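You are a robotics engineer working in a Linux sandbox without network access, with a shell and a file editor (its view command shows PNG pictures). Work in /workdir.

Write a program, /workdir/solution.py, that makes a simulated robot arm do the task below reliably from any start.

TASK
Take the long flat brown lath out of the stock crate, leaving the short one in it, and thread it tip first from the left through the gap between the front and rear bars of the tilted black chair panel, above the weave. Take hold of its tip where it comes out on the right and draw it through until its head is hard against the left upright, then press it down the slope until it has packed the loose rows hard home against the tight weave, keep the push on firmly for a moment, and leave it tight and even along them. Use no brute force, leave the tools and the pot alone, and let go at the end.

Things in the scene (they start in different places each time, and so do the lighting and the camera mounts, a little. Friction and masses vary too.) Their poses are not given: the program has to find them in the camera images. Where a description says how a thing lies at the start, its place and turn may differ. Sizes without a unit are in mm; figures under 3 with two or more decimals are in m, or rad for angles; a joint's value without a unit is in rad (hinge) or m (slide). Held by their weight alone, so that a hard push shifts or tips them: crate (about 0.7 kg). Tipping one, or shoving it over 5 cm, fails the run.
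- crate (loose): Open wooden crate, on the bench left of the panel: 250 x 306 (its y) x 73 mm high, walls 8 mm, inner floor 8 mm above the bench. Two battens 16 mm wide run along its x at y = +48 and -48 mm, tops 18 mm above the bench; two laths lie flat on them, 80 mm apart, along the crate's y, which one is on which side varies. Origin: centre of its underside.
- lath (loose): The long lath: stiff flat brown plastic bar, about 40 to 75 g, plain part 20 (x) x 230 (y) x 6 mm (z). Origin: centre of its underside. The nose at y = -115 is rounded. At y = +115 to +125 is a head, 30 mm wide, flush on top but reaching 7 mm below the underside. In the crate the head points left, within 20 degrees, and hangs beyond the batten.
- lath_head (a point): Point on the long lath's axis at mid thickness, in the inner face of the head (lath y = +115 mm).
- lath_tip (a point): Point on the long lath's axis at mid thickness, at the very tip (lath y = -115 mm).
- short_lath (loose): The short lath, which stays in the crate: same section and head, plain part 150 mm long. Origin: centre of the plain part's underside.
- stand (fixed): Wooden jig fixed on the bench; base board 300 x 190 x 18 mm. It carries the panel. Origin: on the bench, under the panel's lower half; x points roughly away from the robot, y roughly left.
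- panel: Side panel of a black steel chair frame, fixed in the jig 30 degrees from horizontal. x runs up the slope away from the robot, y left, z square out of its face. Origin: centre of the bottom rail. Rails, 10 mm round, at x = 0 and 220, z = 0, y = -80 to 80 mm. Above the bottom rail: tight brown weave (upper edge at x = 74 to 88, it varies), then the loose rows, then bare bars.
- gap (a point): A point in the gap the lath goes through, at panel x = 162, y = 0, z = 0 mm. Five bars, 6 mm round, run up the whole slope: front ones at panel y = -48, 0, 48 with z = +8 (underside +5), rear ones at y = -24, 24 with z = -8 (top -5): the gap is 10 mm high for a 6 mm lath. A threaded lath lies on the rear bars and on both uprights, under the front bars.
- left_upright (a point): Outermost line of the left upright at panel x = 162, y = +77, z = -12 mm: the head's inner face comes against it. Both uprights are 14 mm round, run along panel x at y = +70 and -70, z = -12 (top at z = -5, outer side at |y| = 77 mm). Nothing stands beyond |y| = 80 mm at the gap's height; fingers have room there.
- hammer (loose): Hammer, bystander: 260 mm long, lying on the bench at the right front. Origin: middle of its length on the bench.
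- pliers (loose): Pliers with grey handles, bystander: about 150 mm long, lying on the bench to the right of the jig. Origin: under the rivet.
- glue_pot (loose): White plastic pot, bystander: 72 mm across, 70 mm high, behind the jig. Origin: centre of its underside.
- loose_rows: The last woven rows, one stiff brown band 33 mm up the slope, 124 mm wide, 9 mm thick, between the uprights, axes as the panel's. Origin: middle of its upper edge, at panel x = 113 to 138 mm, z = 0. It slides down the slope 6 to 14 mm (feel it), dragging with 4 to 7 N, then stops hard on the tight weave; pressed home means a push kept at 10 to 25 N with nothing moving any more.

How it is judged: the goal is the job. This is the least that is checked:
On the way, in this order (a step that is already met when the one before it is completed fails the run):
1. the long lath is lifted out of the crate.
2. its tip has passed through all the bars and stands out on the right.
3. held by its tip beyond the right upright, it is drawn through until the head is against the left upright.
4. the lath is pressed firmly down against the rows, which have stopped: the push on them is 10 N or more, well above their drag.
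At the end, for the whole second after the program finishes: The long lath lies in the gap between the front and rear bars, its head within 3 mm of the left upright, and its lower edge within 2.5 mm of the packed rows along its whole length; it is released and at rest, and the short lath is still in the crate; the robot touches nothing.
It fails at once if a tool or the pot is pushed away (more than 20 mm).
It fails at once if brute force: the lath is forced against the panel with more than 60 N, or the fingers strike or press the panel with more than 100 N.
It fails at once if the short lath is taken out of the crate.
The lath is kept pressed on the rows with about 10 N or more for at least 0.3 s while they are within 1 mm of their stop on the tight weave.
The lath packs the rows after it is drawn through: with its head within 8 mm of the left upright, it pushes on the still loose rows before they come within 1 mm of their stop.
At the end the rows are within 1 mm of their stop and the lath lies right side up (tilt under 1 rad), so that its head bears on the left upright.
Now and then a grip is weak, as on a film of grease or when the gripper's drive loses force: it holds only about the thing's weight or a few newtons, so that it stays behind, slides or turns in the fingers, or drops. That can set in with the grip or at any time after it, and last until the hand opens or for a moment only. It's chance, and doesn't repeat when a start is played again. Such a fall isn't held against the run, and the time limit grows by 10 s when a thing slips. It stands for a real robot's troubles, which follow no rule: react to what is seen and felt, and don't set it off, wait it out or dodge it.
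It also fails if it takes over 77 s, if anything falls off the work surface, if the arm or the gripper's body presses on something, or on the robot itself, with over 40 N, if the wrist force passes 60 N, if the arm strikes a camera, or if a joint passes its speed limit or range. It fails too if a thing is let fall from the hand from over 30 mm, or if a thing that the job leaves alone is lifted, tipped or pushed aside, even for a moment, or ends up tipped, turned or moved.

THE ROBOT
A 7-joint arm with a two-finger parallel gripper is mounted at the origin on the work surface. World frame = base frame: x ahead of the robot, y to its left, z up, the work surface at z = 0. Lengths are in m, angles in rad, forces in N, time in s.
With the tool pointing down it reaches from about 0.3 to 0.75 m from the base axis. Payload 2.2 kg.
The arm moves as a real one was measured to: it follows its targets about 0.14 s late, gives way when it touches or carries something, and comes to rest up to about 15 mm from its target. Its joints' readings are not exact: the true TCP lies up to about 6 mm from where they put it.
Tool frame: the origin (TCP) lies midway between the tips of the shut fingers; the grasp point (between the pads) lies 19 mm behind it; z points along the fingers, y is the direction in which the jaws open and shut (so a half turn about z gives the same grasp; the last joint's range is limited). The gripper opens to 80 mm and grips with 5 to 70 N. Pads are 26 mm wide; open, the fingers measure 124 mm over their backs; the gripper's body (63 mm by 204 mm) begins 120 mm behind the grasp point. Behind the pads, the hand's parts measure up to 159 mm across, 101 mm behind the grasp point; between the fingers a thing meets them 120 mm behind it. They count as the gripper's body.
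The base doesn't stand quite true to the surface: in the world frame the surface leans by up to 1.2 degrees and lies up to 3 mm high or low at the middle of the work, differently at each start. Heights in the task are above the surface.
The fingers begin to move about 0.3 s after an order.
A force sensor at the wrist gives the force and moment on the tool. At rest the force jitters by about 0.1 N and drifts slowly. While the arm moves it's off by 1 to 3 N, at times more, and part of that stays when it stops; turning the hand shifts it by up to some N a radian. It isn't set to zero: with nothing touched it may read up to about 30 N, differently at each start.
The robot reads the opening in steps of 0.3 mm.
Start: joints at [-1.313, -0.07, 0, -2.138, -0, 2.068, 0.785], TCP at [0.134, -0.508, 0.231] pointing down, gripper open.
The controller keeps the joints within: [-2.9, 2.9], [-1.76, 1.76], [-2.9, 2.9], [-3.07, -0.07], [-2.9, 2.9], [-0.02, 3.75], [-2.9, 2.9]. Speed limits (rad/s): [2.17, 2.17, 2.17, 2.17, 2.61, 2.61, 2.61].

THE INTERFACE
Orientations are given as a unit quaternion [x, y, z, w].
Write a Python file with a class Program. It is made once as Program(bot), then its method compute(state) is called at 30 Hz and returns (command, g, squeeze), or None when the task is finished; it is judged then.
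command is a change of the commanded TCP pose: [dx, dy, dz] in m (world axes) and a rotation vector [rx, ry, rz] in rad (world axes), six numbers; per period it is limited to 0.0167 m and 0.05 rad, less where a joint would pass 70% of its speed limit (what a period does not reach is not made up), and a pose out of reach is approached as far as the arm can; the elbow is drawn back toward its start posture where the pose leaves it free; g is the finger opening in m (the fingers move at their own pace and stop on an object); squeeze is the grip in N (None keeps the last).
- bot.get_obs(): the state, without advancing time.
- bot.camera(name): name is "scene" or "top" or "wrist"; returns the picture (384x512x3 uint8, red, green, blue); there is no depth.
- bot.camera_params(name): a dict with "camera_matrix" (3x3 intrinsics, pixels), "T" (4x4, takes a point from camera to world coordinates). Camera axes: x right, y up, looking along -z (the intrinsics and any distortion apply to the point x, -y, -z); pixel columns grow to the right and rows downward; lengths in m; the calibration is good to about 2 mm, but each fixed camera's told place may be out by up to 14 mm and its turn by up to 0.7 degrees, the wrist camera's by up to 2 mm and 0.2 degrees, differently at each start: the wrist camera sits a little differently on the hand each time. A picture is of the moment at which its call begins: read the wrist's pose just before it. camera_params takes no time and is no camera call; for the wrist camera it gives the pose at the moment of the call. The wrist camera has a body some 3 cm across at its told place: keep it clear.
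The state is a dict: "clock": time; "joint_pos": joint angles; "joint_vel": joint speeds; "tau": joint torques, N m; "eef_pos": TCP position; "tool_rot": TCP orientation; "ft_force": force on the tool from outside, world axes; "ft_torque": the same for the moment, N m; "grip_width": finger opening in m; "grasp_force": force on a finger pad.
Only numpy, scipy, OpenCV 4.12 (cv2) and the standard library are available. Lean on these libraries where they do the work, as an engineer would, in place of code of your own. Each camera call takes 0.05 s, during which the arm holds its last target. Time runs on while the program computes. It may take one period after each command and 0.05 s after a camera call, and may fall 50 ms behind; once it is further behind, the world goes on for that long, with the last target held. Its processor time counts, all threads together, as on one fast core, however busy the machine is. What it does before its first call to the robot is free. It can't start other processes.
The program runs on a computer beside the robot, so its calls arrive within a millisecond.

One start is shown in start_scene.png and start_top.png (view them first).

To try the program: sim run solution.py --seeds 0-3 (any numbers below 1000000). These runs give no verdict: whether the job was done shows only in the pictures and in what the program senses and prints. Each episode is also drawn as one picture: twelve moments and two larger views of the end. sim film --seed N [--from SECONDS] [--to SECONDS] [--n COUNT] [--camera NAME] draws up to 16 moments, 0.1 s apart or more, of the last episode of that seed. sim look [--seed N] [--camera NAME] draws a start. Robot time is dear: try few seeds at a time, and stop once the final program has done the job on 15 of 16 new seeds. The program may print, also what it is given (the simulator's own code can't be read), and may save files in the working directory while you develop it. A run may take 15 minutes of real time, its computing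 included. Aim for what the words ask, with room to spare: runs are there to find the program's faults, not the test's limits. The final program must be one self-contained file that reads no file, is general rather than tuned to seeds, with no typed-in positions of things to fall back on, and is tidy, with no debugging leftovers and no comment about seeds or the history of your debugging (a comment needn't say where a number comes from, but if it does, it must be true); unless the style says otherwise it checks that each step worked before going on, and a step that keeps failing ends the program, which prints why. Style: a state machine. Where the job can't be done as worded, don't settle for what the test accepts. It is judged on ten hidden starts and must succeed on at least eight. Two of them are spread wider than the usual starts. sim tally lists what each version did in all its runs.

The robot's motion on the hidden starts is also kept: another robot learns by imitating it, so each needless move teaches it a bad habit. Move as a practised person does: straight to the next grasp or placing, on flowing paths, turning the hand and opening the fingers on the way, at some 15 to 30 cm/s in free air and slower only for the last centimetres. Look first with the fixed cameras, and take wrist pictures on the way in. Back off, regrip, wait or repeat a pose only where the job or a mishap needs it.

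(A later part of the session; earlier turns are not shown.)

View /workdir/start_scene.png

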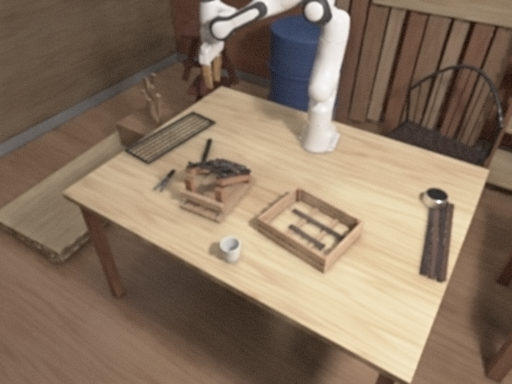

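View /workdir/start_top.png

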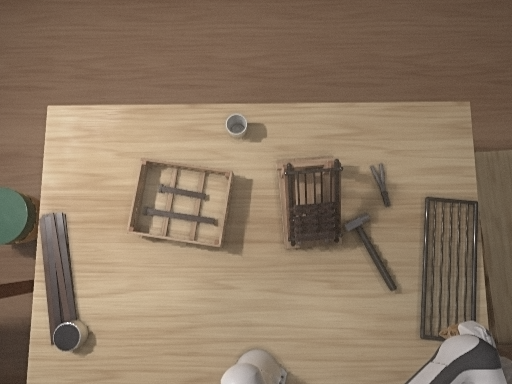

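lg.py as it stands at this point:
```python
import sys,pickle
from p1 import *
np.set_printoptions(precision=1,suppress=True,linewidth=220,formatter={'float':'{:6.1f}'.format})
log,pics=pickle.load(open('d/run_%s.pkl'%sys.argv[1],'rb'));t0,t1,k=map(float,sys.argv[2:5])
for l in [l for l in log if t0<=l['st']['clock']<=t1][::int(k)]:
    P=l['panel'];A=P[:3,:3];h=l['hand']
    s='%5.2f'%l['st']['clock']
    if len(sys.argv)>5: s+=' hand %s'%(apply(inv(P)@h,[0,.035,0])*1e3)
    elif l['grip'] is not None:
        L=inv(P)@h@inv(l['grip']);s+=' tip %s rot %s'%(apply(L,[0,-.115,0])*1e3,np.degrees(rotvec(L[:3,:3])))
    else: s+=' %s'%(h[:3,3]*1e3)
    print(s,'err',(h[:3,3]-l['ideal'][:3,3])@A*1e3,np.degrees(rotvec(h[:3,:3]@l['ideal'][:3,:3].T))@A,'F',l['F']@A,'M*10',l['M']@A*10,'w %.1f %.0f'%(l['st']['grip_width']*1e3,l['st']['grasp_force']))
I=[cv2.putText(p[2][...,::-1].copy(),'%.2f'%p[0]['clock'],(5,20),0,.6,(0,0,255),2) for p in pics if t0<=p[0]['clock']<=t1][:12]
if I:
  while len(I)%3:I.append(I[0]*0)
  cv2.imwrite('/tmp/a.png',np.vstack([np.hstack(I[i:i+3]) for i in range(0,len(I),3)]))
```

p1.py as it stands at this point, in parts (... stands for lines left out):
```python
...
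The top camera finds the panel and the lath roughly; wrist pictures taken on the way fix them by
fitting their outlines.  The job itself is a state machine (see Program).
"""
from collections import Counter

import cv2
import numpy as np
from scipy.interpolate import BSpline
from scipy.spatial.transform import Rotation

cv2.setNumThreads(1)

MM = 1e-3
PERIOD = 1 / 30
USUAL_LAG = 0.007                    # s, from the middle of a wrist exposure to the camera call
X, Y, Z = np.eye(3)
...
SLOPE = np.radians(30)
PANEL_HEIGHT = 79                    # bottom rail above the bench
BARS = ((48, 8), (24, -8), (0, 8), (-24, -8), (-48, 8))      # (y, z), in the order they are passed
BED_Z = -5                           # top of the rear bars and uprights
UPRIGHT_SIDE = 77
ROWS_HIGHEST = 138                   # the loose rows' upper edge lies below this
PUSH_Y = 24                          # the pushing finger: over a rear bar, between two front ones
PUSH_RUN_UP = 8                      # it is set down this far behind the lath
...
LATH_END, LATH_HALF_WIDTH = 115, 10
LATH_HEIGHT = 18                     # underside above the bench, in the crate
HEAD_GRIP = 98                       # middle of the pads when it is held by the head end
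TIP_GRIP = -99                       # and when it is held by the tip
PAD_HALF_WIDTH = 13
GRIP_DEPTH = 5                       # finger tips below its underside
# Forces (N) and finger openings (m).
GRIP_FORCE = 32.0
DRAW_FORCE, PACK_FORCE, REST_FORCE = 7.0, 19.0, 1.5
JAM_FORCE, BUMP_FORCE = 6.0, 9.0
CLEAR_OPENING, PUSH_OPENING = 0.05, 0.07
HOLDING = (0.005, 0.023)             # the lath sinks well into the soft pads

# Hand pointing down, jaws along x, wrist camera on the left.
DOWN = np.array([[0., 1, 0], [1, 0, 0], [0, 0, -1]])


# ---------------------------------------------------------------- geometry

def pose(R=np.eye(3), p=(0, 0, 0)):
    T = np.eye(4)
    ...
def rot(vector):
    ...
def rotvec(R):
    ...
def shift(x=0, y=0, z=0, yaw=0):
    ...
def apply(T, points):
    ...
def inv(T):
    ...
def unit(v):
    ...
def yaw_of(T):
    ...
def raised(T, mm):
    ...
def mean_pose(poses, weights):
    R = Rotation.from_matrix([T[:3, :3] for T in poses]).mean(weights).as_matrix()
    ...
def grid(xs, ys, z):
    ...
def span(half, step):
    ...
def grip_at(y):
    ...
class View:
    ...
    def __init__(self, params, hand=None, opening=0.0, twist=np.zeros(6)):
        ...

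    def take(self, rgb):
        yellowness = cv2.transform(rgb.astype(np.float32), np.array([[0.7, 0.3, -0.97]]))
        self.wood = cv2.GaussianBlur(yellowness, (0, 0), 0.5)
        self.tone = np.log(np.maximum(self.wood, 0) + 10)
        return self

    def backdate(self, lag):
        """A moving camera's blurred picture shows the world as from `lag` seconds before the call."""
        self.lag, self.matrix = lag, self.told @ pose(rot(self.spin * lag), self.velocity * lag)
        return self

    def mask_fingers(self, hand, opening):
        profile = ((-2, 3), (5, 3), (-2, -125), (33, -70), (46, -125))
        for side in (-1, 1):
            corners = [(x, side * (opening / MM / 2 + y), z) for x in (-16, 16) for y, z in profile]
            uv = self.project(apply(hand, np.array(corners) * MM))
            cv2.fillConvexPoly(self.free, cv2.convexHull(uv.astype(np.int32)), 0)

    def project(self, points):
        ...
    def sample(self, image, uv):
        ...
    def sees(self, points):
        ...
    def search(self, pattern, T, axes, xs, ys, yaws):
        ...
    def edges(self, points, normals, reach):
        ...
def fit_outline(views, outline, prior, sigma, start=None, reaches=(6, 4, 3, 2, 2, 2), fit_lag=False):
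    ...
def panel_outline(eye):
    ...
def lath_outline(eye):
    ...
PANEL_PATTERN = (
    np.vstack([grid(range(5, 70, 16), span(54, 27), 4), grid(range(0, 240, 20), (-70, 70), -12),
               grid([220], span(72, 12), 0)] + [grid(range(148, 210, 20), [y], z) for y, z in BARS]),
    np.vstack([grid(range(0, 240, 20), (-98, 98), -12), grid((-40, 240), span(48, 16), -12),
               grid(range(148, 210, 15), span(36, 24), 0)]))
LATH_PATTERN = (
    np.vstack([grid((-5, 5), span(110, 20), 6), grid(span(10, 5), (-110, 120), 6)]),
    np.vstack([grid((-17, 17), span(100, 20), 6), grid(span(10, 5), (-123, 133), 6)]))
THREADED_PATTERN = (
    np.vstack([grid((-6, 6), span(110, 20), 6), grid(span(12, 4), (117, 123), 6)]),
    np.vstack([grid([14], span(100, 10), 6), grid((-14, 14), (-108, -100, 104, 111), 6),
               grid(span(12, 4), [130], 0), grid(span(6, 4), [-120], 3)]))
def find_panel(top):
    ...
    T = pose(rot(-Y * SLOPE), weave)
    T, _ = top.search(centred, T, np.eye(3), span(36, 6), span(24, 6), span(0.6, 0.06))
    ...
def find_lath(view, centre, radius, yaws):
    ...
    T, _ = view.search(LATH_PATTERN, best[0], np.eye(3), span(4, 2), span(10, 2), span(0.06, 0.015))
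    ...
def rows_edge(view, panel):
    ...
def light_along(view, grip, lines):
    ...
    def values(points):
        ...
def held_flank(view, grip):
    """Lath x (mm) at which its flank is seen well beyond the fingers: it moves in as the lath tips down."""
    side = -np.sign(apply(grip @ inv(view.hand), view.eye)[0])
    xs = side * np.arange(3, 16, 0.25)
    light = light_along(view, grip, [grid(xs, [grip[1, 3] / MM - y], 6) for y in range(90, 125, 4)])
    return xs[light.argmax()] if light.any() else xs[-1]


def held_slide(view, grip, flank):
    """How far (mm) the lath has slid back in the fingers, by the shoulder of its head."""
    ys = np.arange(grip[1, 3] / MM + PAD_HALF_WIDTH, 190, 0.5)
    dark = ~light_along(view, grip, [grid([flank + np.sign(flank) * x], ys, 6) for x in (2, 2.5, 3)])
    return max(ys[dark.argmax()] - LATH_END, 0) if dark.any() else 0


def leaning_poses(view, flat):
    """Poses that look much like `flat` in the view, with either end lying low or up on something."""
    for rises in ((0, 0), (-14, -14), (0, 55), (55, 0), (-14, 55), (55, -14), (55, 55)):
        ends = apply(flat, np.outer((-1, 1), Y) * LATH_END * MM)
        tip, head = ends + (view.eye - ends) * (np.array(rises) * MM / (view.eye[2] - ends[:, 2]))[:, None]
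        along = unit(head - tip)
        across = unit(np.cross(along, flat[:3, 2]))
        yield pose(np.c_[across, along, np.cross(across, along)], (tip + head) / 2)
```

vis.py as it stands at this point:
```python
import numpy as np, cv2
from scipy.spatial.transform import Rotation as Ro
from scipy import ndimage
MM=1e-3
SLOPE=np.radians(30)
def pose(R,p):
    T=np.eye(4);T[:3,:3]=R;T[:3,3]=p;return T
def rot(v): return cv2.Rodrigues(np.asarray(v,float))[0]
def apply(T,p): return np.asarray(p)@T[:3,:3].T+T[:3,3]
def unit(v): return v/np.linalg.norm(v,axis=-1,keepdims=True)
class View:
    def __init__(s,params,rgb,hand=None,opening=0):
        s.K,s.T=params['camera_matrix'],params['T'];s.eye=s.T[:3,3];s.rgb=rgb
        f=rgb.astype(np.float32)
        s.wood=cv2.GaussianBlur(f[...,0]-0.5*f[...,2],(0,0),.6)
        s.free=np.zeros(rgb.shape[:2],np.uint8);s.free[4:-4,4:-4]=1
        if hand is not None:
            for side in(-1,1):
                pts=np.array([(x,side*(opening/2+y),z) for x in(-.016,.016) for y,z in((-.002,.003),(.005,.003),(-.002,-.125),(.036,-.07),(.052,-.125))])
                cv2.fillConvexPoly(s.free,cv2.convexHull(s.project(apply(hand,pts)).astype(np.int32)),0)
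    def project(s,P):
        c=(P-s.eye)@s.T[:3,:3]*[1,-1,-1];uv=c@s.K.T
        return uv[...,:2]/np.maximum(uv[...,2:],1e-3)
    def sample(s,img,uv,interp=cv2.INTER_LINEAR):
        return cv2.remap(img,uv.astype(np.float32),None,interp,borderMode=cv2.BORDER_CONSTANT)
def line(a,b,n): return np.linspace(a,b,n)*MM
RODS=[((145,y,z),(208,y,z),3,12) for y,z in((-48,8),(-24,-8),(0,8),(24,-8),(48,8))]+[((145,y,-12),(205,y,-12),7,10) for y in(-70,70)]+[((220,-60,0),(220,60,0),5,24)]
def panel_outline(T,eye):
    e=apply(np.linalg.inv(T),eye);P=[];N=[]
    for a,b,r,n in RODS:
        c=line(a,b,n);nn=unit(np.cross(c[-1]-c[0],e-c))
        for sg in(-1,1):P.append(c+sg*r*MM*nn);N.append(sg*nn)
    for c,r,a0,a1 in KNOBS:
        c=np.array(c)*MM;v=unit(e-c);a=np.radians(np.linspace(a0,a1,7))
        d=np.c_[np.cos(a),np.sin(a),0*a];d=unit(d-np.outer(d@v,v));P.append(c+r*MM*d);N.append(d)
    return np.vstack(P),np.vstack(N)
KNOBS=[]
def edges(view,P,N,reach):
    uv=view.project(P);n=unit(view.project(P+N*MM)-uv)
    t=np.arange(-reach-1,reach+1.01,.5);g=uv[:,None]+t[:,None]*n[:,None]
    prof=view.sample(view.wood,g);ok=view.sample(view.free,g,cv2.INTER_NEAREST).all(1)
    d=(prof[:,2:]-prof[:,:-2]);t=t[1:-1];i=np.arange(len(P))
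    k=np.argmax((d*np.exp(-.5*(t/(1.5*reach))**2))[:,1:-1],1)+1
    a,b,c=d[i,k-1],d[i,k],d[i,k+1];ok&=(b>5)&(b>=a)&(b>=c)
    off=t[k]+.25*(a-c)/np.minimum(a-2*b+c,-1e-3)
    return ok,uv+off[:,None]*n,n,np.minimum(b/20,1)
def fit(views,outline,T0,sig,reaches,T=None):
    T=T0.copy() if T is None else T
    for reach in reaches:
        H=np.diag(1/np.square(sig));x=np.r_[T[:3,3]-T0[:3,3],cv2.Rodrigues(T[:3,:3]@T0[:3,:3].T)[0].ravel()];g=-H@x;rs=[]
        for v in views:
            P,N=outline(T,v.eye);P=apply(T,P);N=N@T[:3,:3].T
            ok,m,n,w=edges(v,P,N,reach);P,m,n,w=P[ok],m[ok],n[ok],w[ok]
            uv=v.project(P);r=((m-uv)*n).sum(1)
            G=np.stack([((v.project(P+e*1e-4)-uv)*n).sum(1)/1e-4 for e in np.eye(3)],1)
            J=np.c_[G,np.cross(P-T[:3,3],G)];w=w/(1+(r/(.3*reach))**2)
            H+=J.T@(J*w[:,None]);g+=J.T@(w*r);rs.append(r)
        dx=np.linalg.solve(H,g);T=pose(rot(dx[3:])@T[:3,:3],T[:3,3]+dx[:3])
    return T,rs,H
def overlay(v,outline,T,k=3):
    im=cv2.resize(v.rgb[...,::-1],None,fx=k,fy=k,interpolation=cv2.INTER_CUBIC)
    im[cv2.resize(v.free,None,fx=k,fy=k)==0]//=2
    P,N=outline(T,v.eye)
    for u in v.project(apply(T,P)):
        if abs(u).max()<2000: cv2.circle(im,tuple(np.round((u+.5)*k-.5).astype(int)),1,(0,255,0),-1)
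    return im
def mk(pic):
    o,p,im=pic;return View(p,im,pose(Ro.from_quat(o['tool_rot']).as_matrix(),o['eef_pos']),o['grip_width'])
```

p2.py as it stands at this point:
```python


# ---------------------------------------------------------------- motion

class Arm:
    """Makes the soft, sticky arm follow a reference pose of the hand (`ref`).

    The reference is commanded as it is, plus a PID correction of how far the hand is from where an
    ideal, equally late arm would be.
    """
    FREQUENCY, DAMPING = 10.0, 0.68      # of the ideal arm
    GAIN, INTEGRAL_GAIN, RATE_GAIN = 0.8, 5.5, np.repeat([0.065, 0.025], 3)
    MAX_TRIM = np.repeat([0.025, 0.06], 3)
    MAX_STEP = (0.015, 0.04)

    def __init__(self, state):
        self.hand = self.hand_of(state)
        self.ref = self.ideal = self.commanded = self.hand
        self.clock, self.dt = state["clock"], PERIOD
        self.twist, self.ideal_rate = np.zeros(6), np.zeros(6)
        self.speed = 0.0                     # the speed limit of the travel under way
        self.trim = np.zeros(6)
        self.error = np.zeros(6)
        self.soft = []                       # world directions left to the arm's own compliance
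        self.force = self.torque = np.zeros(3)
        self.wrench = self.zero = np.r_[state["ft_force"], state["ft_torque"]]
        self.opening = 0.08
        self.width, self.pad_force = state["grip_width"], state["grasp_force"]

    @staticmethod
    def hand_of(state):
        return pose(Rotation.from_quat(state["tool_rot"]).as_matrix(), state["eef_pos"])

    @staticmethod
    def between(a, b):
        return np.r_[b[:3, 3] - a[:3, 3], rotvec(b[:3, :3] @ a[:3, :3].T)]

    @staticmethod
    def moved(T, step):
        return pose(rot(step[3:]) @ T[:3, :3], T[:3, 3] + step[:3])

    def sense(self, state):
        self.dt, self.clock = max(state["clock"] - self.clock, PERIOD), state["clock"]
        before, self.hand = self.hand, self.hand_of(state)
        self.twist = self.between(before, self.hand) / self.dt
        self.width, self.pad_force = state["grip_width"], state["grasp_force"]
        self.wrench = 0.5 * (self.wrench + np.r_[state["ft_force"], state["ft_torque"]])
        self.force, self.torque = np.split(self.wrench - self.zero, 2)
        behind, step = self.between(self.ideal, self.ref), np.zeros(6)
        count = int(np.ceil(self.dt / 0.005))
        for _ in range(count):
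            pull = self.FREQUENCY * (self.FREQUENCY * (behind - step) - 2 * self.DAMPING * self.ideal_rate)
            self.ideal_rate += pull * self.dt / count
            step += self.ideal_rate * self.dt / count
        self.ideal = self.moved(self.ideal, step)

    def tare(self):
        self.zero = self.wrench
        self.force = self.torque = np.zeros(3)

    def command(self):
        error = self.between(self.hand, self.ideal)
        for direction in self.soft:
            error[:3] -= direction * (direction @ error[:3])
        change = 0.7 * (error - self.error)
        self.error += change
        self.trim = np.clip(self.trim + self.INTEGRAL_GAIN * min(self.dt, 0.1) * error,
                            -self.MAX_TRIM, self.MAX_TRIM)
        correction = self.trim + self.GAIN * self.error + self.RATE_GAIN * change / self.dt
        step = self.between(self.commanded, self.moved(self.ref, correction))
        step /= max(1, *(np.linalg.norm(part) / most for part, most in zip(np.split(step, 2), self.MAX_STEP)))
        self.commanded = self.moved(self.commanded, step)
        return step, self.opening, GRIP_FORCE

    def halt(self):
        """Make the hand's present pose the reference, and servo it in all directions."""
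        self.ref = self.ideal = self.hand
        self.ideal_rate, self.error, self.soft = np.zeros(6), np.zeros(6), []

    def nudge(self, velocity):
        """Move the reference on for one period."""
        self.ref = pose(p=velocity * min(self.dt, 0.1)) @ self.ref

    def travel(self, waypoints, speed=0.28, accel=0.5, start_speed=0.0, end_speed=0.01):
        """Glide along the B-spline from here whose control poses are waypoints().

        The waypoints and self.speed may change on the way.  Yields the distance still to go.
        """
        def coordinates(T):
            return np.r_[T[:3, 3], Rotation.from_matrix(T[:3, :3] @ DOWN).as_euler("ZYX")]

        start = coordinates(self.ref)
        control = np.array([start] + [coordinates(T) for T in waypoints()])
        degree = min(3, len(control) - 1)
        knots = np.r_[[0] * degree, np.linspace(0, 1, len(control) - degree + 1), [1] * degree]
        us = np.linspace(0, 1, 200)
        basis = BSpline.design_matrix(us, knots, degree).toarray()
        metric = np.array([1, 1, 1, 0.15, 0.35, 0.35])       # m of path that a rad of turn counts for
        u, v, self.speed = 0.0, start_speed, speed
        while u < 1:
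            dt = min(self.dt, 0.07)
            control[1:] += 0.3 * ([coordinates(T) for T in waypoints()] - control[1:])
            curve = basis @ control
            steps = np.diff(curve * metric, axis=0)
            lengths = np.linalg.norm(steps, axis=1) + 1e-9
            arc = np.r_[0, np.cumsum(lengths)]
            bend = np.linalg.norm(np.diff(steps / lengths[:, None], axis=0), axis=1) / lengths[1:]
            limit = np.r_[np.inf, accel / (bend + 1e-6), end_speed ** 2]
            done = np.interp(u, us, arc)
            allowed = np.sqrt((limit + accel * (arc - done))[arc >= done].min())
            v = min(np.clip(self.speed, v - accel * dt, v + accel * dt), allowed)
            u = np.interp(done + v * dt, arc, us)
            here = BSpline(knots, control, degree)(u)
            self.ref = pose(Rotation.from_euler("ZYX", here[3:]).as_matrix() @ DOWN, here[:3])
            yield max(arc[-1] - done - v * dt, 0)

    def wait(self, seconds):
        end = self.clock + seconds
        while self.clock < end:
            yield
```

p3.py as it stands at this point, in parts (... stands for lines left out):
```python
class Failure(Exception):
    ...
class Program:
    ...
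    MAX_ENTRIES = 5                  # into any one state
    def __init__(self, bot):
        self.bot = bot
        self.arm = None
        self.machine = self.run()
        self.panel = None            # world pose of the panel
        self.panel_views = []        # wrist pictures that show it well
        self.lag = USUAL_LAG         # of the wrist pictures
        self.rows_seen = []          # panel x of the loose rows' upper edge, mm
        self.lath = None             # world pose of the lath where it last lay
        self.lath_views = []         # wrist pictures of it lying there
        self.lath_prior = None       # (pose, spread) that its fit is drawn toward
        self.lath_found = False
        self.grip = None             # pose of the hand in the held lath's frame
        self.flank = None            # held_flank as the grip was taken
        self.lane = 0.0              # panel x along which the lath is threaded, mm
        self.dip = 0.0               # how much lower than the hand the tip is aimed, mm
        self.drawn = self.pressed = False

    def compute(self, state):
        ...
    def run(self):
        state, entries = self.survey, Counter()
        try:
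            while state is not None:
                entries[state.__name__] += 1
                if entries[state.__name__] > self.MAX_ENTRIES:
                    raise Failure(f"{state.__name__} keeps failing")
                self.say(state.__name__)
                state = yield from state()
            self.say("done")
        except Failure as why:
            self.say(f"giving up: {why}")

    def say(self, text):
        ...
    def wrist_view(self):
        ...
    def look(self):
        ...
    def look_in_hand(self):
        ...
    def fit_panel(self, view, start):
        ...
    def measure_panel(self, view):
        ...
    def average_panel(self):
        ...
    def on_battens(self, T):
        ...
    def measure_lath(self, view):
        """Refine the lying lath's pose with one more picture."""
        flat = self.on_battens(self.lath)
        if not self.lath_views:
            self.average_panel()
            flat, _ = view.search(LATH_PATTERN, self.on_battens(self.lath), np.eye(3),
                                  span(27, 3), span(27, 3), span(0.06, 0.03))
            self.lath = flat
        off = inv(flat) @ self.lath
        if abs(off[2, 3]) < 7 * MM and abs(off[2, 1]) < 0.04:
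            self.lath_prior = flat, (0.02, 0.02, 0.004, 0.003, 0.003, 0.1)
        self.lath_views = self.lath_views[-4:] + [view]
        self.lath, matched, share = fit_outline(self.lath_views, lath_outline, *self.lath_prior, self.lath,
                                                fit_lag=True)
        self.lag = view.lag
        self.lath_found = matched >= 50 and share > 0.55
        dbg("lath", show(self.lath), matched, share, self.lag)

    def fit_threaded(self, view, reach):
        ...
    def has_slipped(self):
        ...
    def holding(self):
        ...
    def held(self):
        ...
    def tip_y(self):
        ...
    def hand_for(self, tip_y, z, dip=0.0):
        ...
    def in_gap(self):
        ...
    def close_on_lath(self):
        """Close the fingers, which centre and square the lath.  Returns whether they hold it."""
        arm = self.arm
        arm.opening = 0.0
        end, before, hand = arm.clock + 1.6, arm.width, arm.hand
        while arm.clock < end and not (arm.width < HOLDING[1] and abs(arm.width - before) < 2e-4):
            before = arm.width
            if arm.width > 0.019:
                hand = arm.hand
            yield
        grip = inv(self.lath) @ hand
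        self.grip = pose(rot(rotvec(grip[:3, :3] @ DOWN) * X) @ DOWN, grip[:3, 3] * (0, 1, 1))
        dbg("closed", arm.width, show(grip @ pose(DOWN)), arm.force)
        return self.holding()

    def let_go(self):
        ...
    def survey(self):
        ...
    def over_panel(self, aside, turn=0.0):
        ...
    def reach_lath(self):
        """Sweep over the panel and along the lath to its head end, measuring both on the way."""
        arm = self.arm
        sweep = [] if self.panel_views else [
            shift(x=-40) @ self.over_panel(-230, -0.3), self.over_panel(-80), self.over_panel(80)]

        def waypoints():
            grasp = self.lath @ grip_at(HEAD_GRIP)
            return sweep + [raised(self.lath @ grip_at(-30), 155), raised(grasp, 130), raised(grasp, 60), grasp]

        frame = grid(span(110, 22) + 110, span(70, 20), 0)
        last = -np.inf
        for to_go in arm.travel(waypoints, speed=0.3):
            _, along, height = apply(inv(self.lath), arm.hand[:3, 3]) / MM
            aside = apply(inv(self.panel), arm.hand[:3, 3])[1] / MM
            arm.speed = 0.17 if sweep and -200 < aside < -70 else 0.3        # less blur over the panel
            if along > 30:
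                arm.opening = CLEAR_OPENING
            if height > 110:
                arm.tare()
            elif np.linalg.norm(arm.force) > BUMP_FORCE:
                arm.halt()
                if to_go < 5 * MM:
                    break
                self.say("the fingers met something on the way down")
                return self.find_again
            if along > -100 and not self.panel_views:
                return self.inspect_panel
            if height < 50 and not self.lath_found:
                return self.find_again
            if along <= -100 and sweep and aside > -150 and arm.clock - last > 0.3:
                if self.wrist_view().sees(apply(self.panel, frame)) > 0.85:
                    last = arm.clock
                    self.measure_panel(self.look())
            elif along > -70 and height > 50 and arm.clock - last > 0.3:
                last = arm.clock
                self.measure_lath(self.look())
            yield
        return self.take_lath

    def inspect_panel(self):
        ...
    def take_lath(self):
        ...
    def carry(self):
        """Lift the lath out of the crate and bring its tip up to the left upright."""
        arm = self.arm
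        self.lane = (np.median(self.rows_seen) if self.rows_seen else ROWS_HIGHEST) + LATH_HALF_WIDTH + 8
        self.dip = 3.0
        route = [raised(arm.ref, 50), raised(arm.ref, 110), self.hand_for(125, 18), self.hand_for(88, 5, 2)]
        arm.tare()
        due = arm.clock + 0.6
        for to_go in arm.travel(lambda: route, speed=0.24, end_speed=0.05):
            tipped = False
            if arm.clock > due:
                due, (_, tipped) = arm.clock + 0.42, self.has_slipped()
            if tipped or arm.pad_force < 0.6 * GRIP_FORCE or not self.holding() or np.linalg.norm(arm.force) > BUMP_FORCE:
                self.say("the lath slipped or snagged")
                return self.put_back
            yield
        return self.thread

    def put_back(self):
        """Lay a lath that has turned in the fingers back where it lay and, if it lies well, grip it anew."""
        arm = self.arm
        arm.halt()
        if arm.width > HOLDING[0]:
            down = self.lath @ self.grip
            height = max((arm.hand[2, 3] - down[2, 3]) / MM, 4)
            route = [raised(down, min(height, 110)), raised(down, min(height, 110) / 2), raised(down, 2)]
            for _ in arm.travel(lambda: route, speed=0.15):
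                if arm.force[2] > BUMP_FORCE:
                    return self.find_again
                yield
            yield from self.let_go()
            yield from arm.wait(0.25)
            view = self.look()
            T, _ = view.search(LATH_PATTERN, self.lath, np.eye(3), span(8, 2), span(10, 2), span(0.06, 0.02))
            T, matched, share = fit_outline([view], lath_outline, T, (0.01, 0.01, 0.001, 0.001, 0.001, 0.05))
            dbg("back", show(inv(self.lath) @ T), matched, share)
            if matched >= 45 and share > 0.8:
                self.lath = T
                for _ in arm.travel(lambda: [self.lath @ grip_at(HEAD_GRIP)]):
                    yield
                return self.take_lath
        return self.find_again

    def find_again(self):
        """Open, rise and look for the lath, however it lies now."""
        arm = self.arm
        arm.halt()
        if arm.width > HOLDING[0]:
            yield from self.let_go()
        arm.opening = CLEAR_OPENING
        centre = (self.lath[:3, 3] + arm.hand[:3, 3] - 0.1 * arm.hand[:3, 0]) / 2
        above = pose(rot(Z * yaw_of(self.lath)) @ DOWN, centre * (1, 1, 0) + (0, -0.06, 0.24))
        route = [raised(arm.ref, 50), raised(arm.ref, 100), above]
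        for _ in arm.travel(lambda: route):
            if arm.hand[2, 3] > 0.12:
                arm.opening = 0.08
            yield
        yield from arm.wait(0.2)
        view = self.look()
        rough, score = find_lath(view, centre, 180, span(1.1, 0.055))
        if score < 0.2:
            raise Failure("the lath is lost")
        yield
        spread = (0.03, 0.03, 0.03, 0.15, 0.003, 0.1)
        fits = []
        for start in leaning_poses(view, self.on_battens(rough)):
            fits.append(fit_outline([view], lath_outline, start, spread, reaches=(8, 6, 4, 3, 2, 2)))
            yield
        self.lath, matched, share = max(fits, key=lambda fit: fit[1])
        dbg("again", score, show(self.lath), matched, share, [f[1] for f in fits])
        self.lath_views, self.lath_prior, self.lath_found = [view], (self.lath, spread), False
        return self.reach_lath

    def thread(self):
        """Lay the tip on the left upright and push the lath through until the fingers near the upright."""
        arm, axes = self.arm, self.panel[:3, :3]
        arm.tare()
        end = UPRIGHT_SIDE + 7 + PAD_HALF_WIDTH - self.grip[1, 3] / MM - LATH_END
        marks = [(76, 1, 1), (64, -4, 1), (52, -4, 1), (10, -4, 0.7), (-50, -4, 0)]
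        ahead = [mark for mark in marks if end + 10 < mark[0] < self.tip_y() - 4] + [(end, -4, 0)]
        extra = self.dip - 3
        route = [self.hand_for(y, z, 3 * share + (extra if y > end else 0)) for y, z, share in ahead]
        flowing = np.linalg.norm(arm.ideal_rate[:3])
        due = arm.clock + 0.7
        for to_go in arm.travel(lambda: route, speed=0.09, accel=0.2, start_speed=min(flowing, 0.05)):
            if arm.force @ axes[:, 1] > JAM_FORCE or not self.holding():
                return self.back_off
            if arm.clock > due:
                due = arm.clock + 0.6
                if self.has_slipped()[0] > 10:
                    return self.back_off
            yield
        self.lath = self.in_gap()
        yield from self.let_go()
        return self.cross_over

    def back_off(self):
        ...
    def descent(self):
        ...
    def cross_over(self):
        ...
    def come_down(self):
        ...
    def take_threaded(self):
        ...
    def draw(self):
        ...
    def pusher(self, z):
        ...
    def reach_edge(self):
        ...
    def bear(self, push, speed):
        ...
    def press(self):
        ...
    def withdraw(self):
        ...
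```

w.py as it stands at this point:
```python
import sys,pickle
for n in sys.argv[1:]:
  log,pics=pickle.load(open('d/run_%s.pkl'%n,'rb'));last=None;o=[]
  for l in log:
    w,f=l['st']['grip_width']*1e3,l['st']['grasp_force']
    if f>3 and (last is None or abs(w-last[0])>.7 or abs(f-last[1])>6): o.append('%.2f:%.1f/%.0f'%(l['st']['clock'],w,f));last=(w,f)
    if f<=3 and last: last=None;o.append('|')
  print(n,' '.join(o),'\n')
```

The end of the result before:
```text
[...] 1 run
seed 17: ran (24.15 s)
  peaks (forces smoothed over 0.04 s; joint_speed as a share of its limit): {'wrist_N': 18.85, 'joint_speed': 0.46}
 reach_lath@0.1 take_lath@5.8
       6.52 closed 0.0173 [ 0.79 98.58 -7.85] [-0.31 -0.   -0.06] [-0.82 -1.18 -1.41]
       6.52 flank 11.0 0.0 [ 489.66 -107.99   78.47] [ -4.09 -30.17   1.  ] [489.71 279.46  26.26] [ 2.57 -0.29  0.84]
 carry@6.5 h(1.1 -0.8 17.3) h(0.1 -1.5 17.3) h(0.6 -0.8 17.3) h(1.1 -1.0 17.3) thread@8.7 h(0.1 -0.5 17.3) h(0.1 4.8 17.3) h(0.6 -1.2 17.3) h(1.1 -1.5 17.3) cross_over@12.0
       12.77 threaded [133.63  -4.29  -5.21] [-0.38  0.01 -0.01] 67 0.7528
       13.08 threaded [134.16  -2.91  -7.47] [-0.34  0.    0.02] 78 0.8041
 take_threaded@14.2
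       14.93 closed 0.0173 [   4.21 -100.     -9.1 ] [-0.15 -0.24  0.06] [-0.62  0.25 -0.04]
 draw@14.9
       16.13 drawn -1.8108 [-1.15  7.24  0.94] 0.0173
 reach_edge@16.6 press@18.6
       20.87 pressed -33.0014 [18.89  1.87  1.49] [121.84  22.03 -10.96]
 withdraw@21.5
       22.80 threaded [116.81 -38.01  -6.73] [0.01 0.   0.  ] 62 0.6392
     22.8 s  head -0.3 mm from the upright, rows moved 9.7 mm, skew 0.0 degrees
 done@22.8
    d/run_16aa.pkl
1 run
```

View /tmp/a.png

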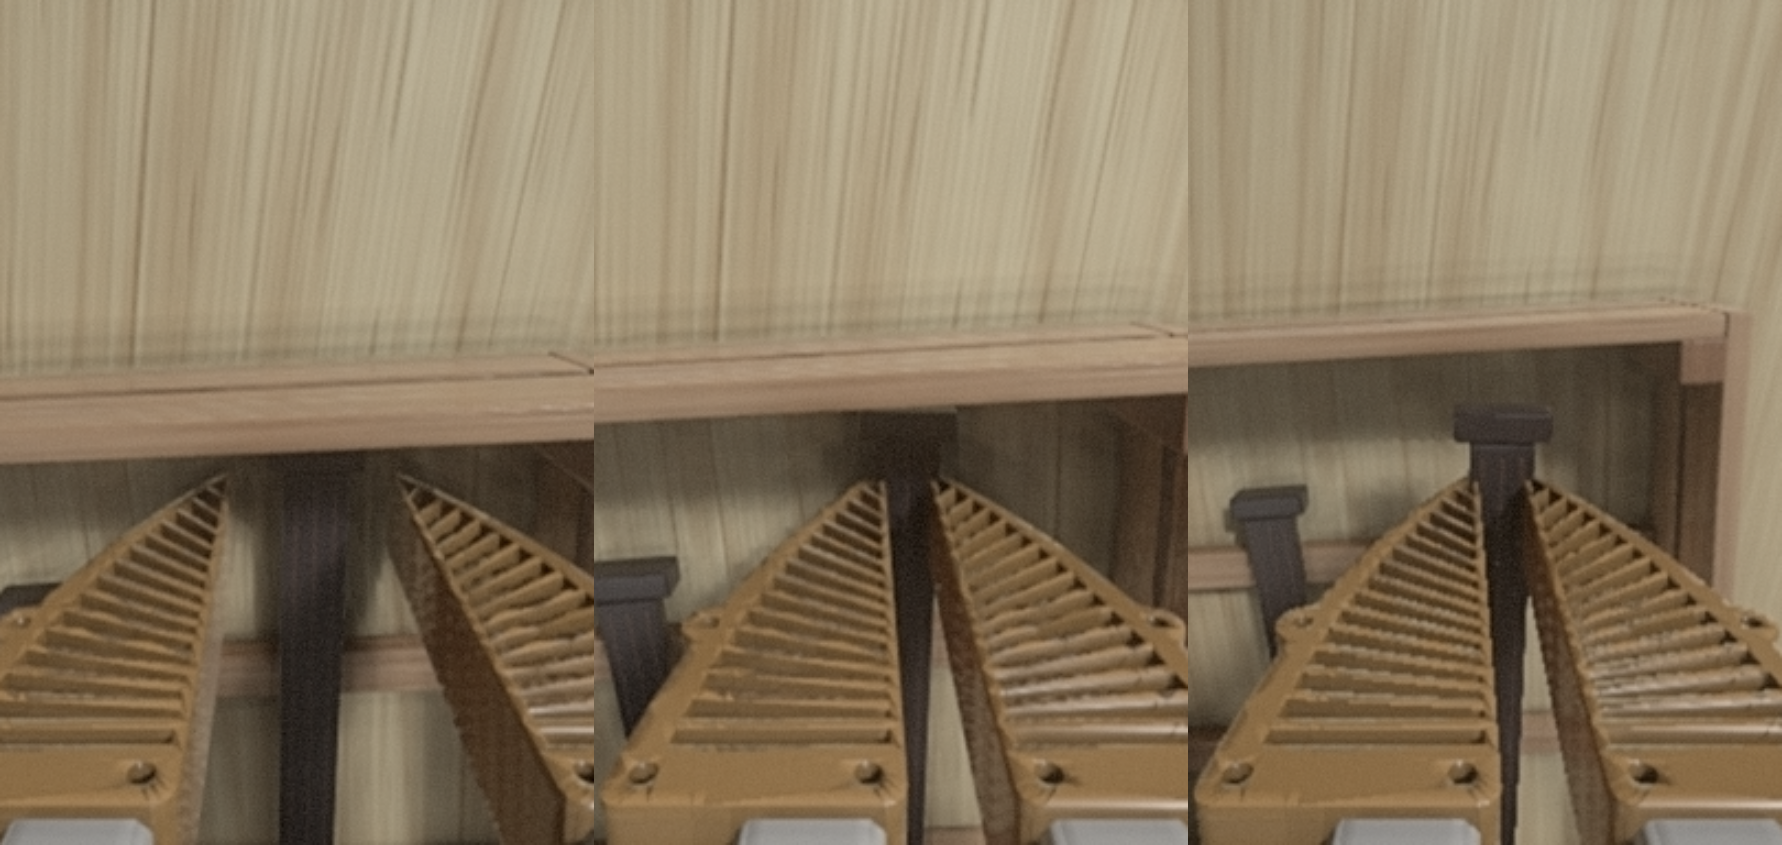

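```bash
cd /workdir; python3 lg.py 9c71 12 21 1000 >/dev/null
```

View /tmp/a.png

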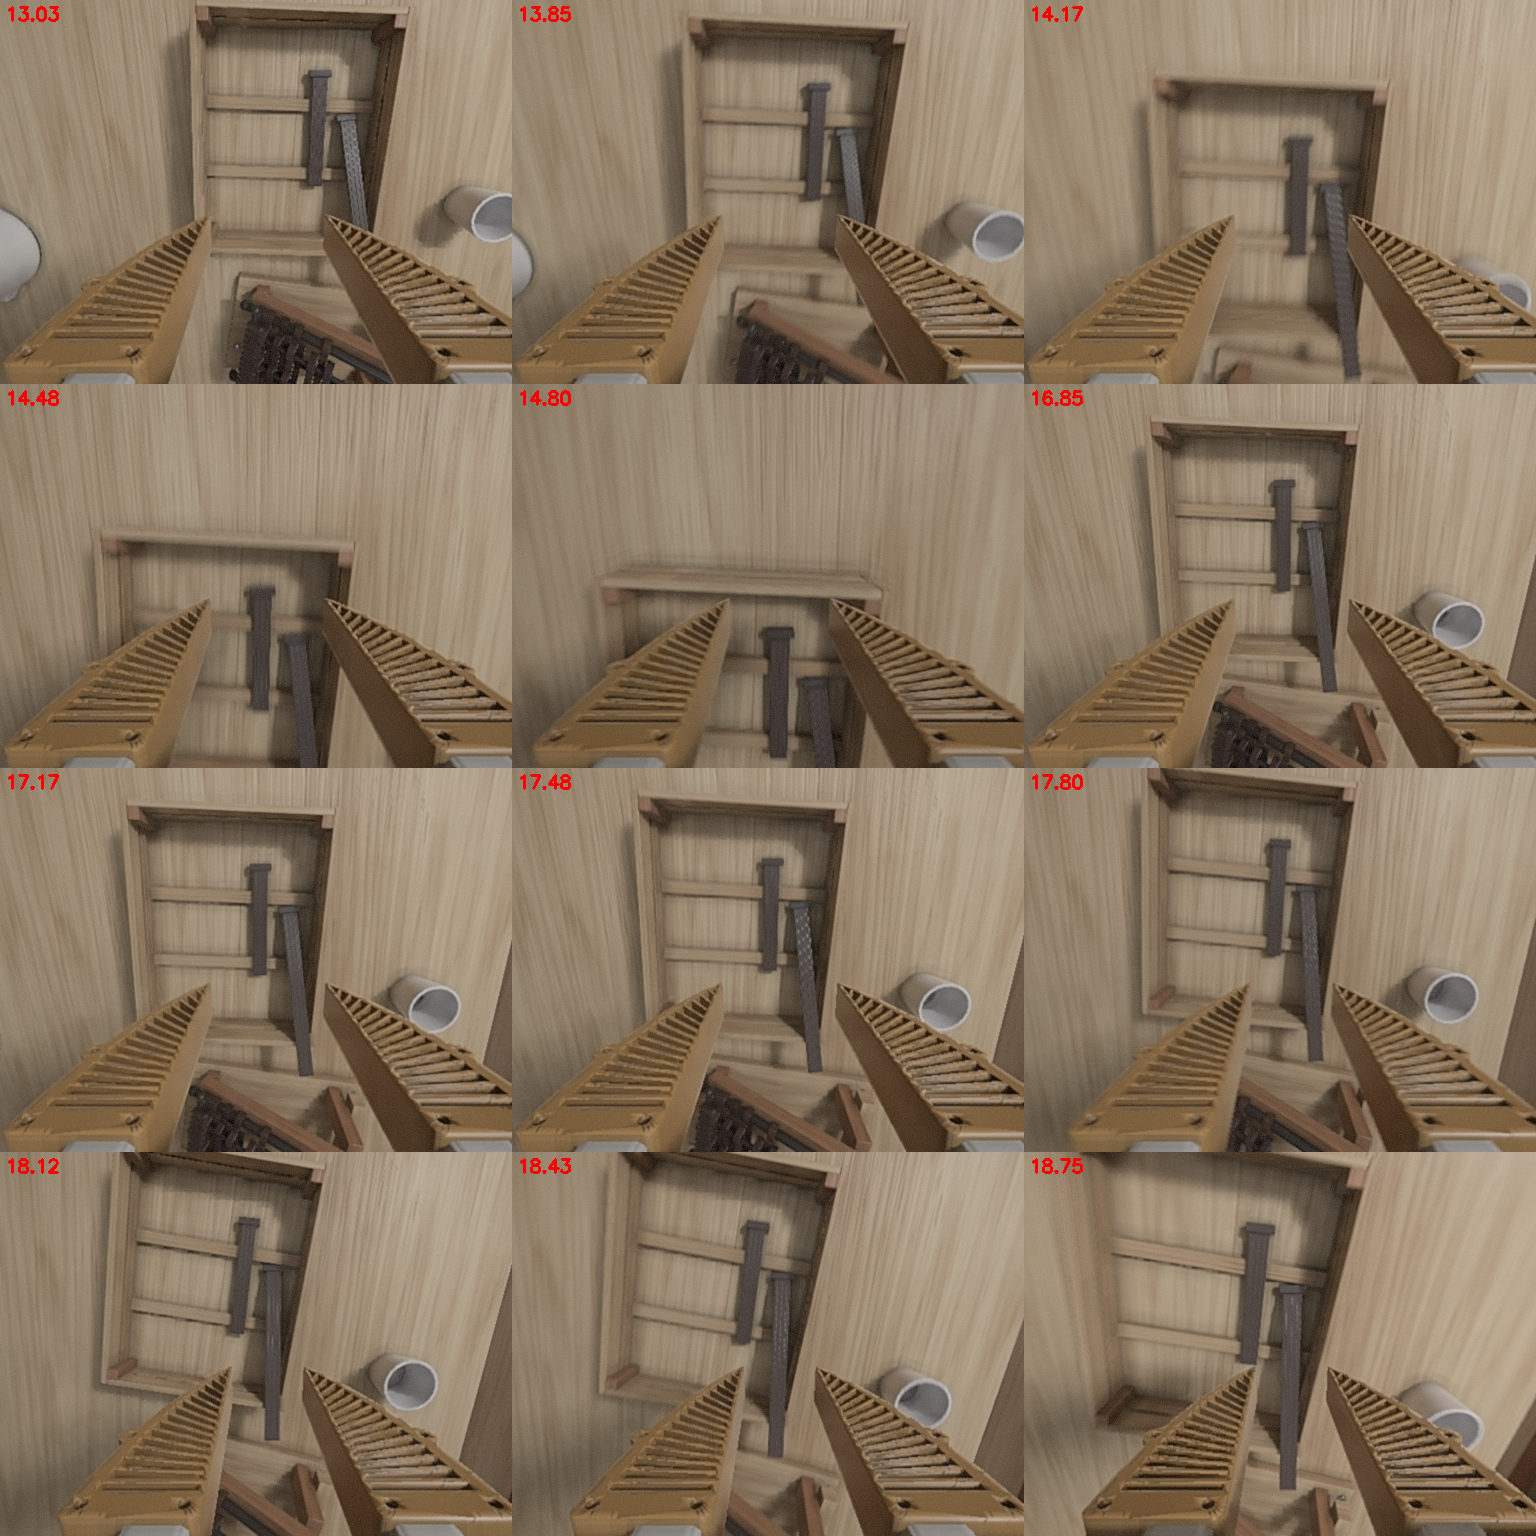

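```bash
cd /workdir; python3 - <<'E'
s=open('p1.py').read()
a=s.index('def leaning_poses')
s=s[:a]+'''def fallen_poses(view, flat):
    """Poses of the long lath that would look like the dark strip which `flat` lies along.

    One end is put on the bench, in the crate or on its rim, and the length places the other end.
    There are none if the strip is too short or runs out of sight.
    """
    ys = span(260, 1)
    tone, seen = view.sample(view.tone, view.project(apply(flat, np.stack([grid([x], ys, 6) for x in (-3, 0, 3)]))))
    tone, seen = np.median(tone, axis=0), seen.all(0)
    runs, _ = ndimage.label(ndimage.binary_closing(seen & (tone < np.median(tone[abs(ys) < 60]) + 0.3), np.ones(5)))
    run = np.flatnonzero(runs == runs[len(ys) // 2])
    if not runs[len(ys) // 2] or not seen[[run[0] - 2, run[-1] + 2]].all():
        return
    rays = apply(flat, grid([0], ys[run[[0, -1]]], 6)) - view.eye
    rays /= -rays[:, 2:]
    heights = np.arange(0, 170) * MM
    tips, heads = view.eye + (view.eye[2] - heights)[:, None] * rays[:, None]
    misfit = np.linalg.norm(tips[:, None] - heads, axis=-1) - (2 * LATH_END + 10) * MM
    for low in (8, 20, 30, 80):
        pairs = [(low, k) for k in np.flatnonzero(np.diff(np.sign(misfit[low])))]
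        pairs += [(k, low) for k in np.flatnonzero(np.diff(np.sign(misfit[:, low])))]
        for i, j in pairs:
            along = unit(heads[j] - tips[i])
            across = unit(np.cross(along, Z))
            yield pose(np.c_[across, along, np.cross(across, along)], tips[i]) @ shift(y=LATH_END, z=-6)
'''
s=s.replace("from scipy.interpolate","from scipy import ndimage\nfrom scipy.interpolate")
s=s.replace('''    def backdate(''','''    def blank(self, points):
        """Leave the hull of these points out of all further searches."""
        cv2.fillConvexPoly(self.free, cv2.convexHull(self.project(points).astype(np.int32)), 0)

    def backdate(''')
s=s.replace('''            uv = self.project(apply(hand, np.array(corners) * MM))
            cv2.fillConvexPoly(self.free, cv2.convexHull(uv.astype(np.int32)), 0)''','''            self.blank(apply(hand, np.array(corners) * MM))''')
s=s.replace('''    return xs[light.argmax()] if light.any() else xs[-1]''','''    beyond = light & (np.cumsum(~light) > 0)             # a finger may cover the first few
    return xs[0] if light.all() else xs[beyond.argmax()] if beyond.any() else xs[-1]''')
s=s.replace("# Hand pointing down,","JOINT_SPEEDS = np.array([2.17] * 4 + [2.61] * 3)\n\n# Hand pointing down,")
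open('p1.py','w').write(s)

s=open('p2.py').read()
s=s.replace("np.repeat([0.025, 0.06], 3)","np.repeat([0.03, 0.1], 3)")
s=s.replace("        self.trim = np.zeros(6)\n","        self.haste = 0.0                     # the fastest joint's share of its speed limit\n        self.trim = np.zeros(6)\n")
s=s.replace("        self.twist = self.between(before","        self.haste = np.max(np.abs(state[\"joint_vel\"]) / JOINT_SPEEDS)\n        self.twist = self.between(before")
s=s.replace("            v = min(np.clip(self.speed, v","            wanted = self.speed if self.haste < 0.42 else 0.05\n            v = min(np.clip(wanted, v")
open('p2.py','w').write(s)

s=open('p3.py').read()
a=s.index("    def put_back(");b=s.index("    def thread(")
s=s[:a]+'''    def put_back(self):
        """Lay a lath that has turned in the fingers back where it lay and, if it lies well, grip it anew."""
        arm = self.arm
        arm.halt()
        self.last_held = (arm.hand @ inv(self.grip))[:3, 3]
        down = self.lath @ self.grip
        height = np.clip((arm.hand[2, 3] - down[2, 3]) / MM, 4, 110)
        route = [raised(down, height), raised(down, height / 2), raised(down, 2)]
        for _ in arm.travel(lambda: route, speed=0.15):
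            if arm.width < HOLDING[0] or arm.force[2] > BUMP_FORCE:
                return self.find_again
            yield
        yield from self.let_go()
        yield from arm.wait(0.25)
        view = self.look()
        T, _ = view.search(LATH_PATTERN, self.lath, np.eye(3), span(8, 2), [0], span(0.06, 0.02))
        T, matched, share = fit_outline([view], lath_outline, T, (0.01, 0.0002, 0.001, 0.001, 0.001, 0.05))
        dbg("back", show(inv(self.lath) @ T), matched, share)
        if matched < 40 or share < 0.7:
            return self.find_again
        self.lath = T
        for _ in arm.travel(lambda: [self.lath @ grip_at(HEAD_GRIP)]):
            yield
        return self.take_lath

    def find_again(self):
        """Open, rise and look for the lath, however it lies now.  Each try looks from another place."""
        arm = self.arm
        arm.halt()
        if arm.width > HOLDING[0]:
            yield from self.let_go()
        arm.opening = CLEAR_OPENING
        centre = self.lath[:3, 3] if self.last_held is None else (self.lath[:3, 3] + self.last_held) / 2
        aside = (-0.1, -0.2, 0.0)[(self.entries["find_again"] - 1) % 3]
        above = pose(DOWN, centre * (1, 1, 0) + (0, aside, 0.3))
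        route = [raised(arm.ref, 50), raised(arm.ref, 100), above] if arm.hand[2, 3] < 0.25 else [above]
        for _ in arm.travel(lambda: route):
            if arm.hand[2, 3] > 0.12:
                arm.opening = 0.08
            yield
        yield from arm.wait(0.3)
        view = self.look()
        spread = (0.03, 0.03, 0.03, 0.15, 0.003, 0.1)
        for _ in range(3):
            rough, score = find_lath(view, centre, 220, span(1.1, 0.055))
            fits = [(rough, 0, 0)]
            for start in fallen_poses(view, rough):
                yield
                fits.append(fit_outline([view], lath_outline, start, spread))
            T, matched, share = max(fits, key=lambda fit: fit[1])
            dbg("again", score, show(T), matched, share, [int(f[1]) for f in fits])
            if matched >= 70:
                self.lath, self.lath_prior, self.lath_views = T, (T, spread), [view]
                self.lath_found = False
                return self.reach_lath
            view.blank(apply(rough, grid((-12, 12), (-100, 100), 6)))
        return self.find_again

'''+s[b:]
s=s.replace("        self.grip = None  ","        self.last_held = None        # where its middle was when it slipped\n        self.grip = None  ")
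s=s.replace("state, entries = self.survey, Counter()","state = self.survey").replace("entries[state.__name__]","self.entries[state.__name__]").replace("        self.machine = self.run()\n","        self.machine = self.run()\n        self.entries = Counter()\n")
s=s.replace("matched >= 50 and share > 0.55","matched >= 50 and share > 0.7")
s=s.replace("            arm.speed = 0.17 if sweep and -200 < aside < -70 else 0.3        # less blur over the panel\n","""            if sweep:
                arm.speed = 0.17 if -200 < aside < -70 else 0.3              # less blur over the panel
""").replace("arm.travel(waypoints, speed=0.3):","arm.travel(waypoints, speed=0.3 if sweep or not self.lath_views else 0.13):")
s=s.replace("if height < 50 and not self.lath_found","if height < 70 and not self.lath_found")
s=s.replace("if to_go < 5 * MM:","if to_go < 8 * MM:")
s=s.replace('''                hand = arm.hand
            yield
''','''                hand = arm.hand
            arm.soft = [Z] if arm.force[2] > 3 else []       # the finger tips stand on something
            yield
        arm.soft = []
''')
s=s.replace('''        arm.tare()
        due = arm.clock + 0.6
        for to_go in arm.travel(lambda: route, speed=0.24, end_speed=0.05):
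            tipped = False''','''        due, clear = arm.clock + 0.6, arm.ref[2, 3] + 0.01
        for _ in arm.travel(lambda: route, speed=0.24, end_speed=0.05):
            snagged = arm.hand[2, 3] > clear and np.linalg.norm(arm.force) > BUMP_FORCE
            tipped = False''').replace("if tipped or arm.pad_force < 0.6 * GRIP_FORCE or not self.holding() or np.linalg.norm(arm.force) > BUMP_FORCE:","if tipped or snagged or arm.pad_force < 0.6 * GRIP_FORCE or not self.holding():")
open('p3.py','w').write(s)
E
cat > t8.py <<'E'
import pickle
from p1 import *
np.set_printoptions(precision=1,suppress=True,linewidth=200)
def show(T): return "%s %s" % (T[:3, 3] * 1e3, np.degrees(Rotation.from_matrix(T[:3, :3]).as_euler('ZYX')))
for n,ts,c in(('9c71',(13.03,16.85),(.5,.1)),('9bf5',(12.2,),(.45,.28)),('87fc',(9.0,),(.53,.18)),('30a8',(10.4,),(.6,.22))):
  log,pics=pickle.load(open('d/run_%s.pkl'%n,'rb'))
  for t in ts:
    o,p,im,_=min(pics,key=lambda p:abs(p[0]['clock']-t));v=View(p,pose(Rotation.from_quat(o['tool_rot']).as_matrix(),o['eef_pos']),o['grip_width']).take(im)
    for k in range(3):
        r,sc=find_lath(v,c,220,span(1.1,.055));f=[fit_outline([v],lath_outline,s,(0.03, 0.03, 0.03, 0.15, 0.003, 0.1)) for s in fallen_poses(v,r)]
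        print(n,t,k,round(sc,2),show(r),[int(x[1]) for x in f],show(max(f,key=lambda x:x[1])[0]) if f else '')
        v.blank(apply(r, grid((-12, 12), (-100, 100), 6)))
E
python3 t8.py
```

```text
9c71 13.03 0 0.43 [517.8 206.2  18. ] [-2.3  0.   0. ] [] 
9c71 13.03 1 0.38 [579.6  67.7  18. ] [10.  0.  0.] [] 
9c71 13.03 2 0.2 [327.4 164.8  18. ] [-3.2  0.   0. ] [] 
9c71 16.85 0 0.53 [576.3  26.9  18. ] [6.3 0.  0. ] [73, 70, 68, 70] [565.7  71.6  74.5] [ 5.5  0.3 -4.1]
9c71 16.85 1 0.46 [517.8 206.2  18. ] [-2.3  0.   0. ] [] 
9c71 16.85 2 0.22 [319.4 164.8  18. ] [-3.2  0.   0. ] [] 
9bf5 12.2 0 0.54 [474.8 219.5  18. ] [17.5  0.   0. ] [93, 93, 94, 93, 93, 92] [465.5 247.5  53.2] [ 16.7  -0.1 -16.3]
9bf5 12.2 1 0.42 [525.2 286.9  18. ] [5.7 0.  0. ] [] 
9bf5 12.2 2 0.2 [336.4 304.6  18. ] [4. 0. 0.] [] 
87fc 9.0 0 0.76 [537.  185.8  18. ] [5.4 0.  0. ] [94, 93, 96, 95, 96, 74, 96, 94, 96, 93, 96] [537.2 182.6  26.5] [ 6.  -0.   5.3]
87fc 9.0 1 0.56 [610.1 211.7  18. ] [7.2 0.  0. ] [] 
87fc 9.0 2 0.17 [457. 195.  18.] [5.4 0.  0. ] [] 
30a8 10.4 0 0.74 [598.8 233.4  18. ] [-8.6  0.   0. ] [90, 73, 88, 82, 88, 90, 89, 89, 91] [598.9 231.7  20.7] [-8.6  0.   2.7]
30a8 10.4 1 0.54 [514.  196.4  18. ] [-5.4  0.   0. ] [] 
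30a8 10.4 2 0.14 [448.9 276.1  18. ] [-8.6  0.   0. ] []
```

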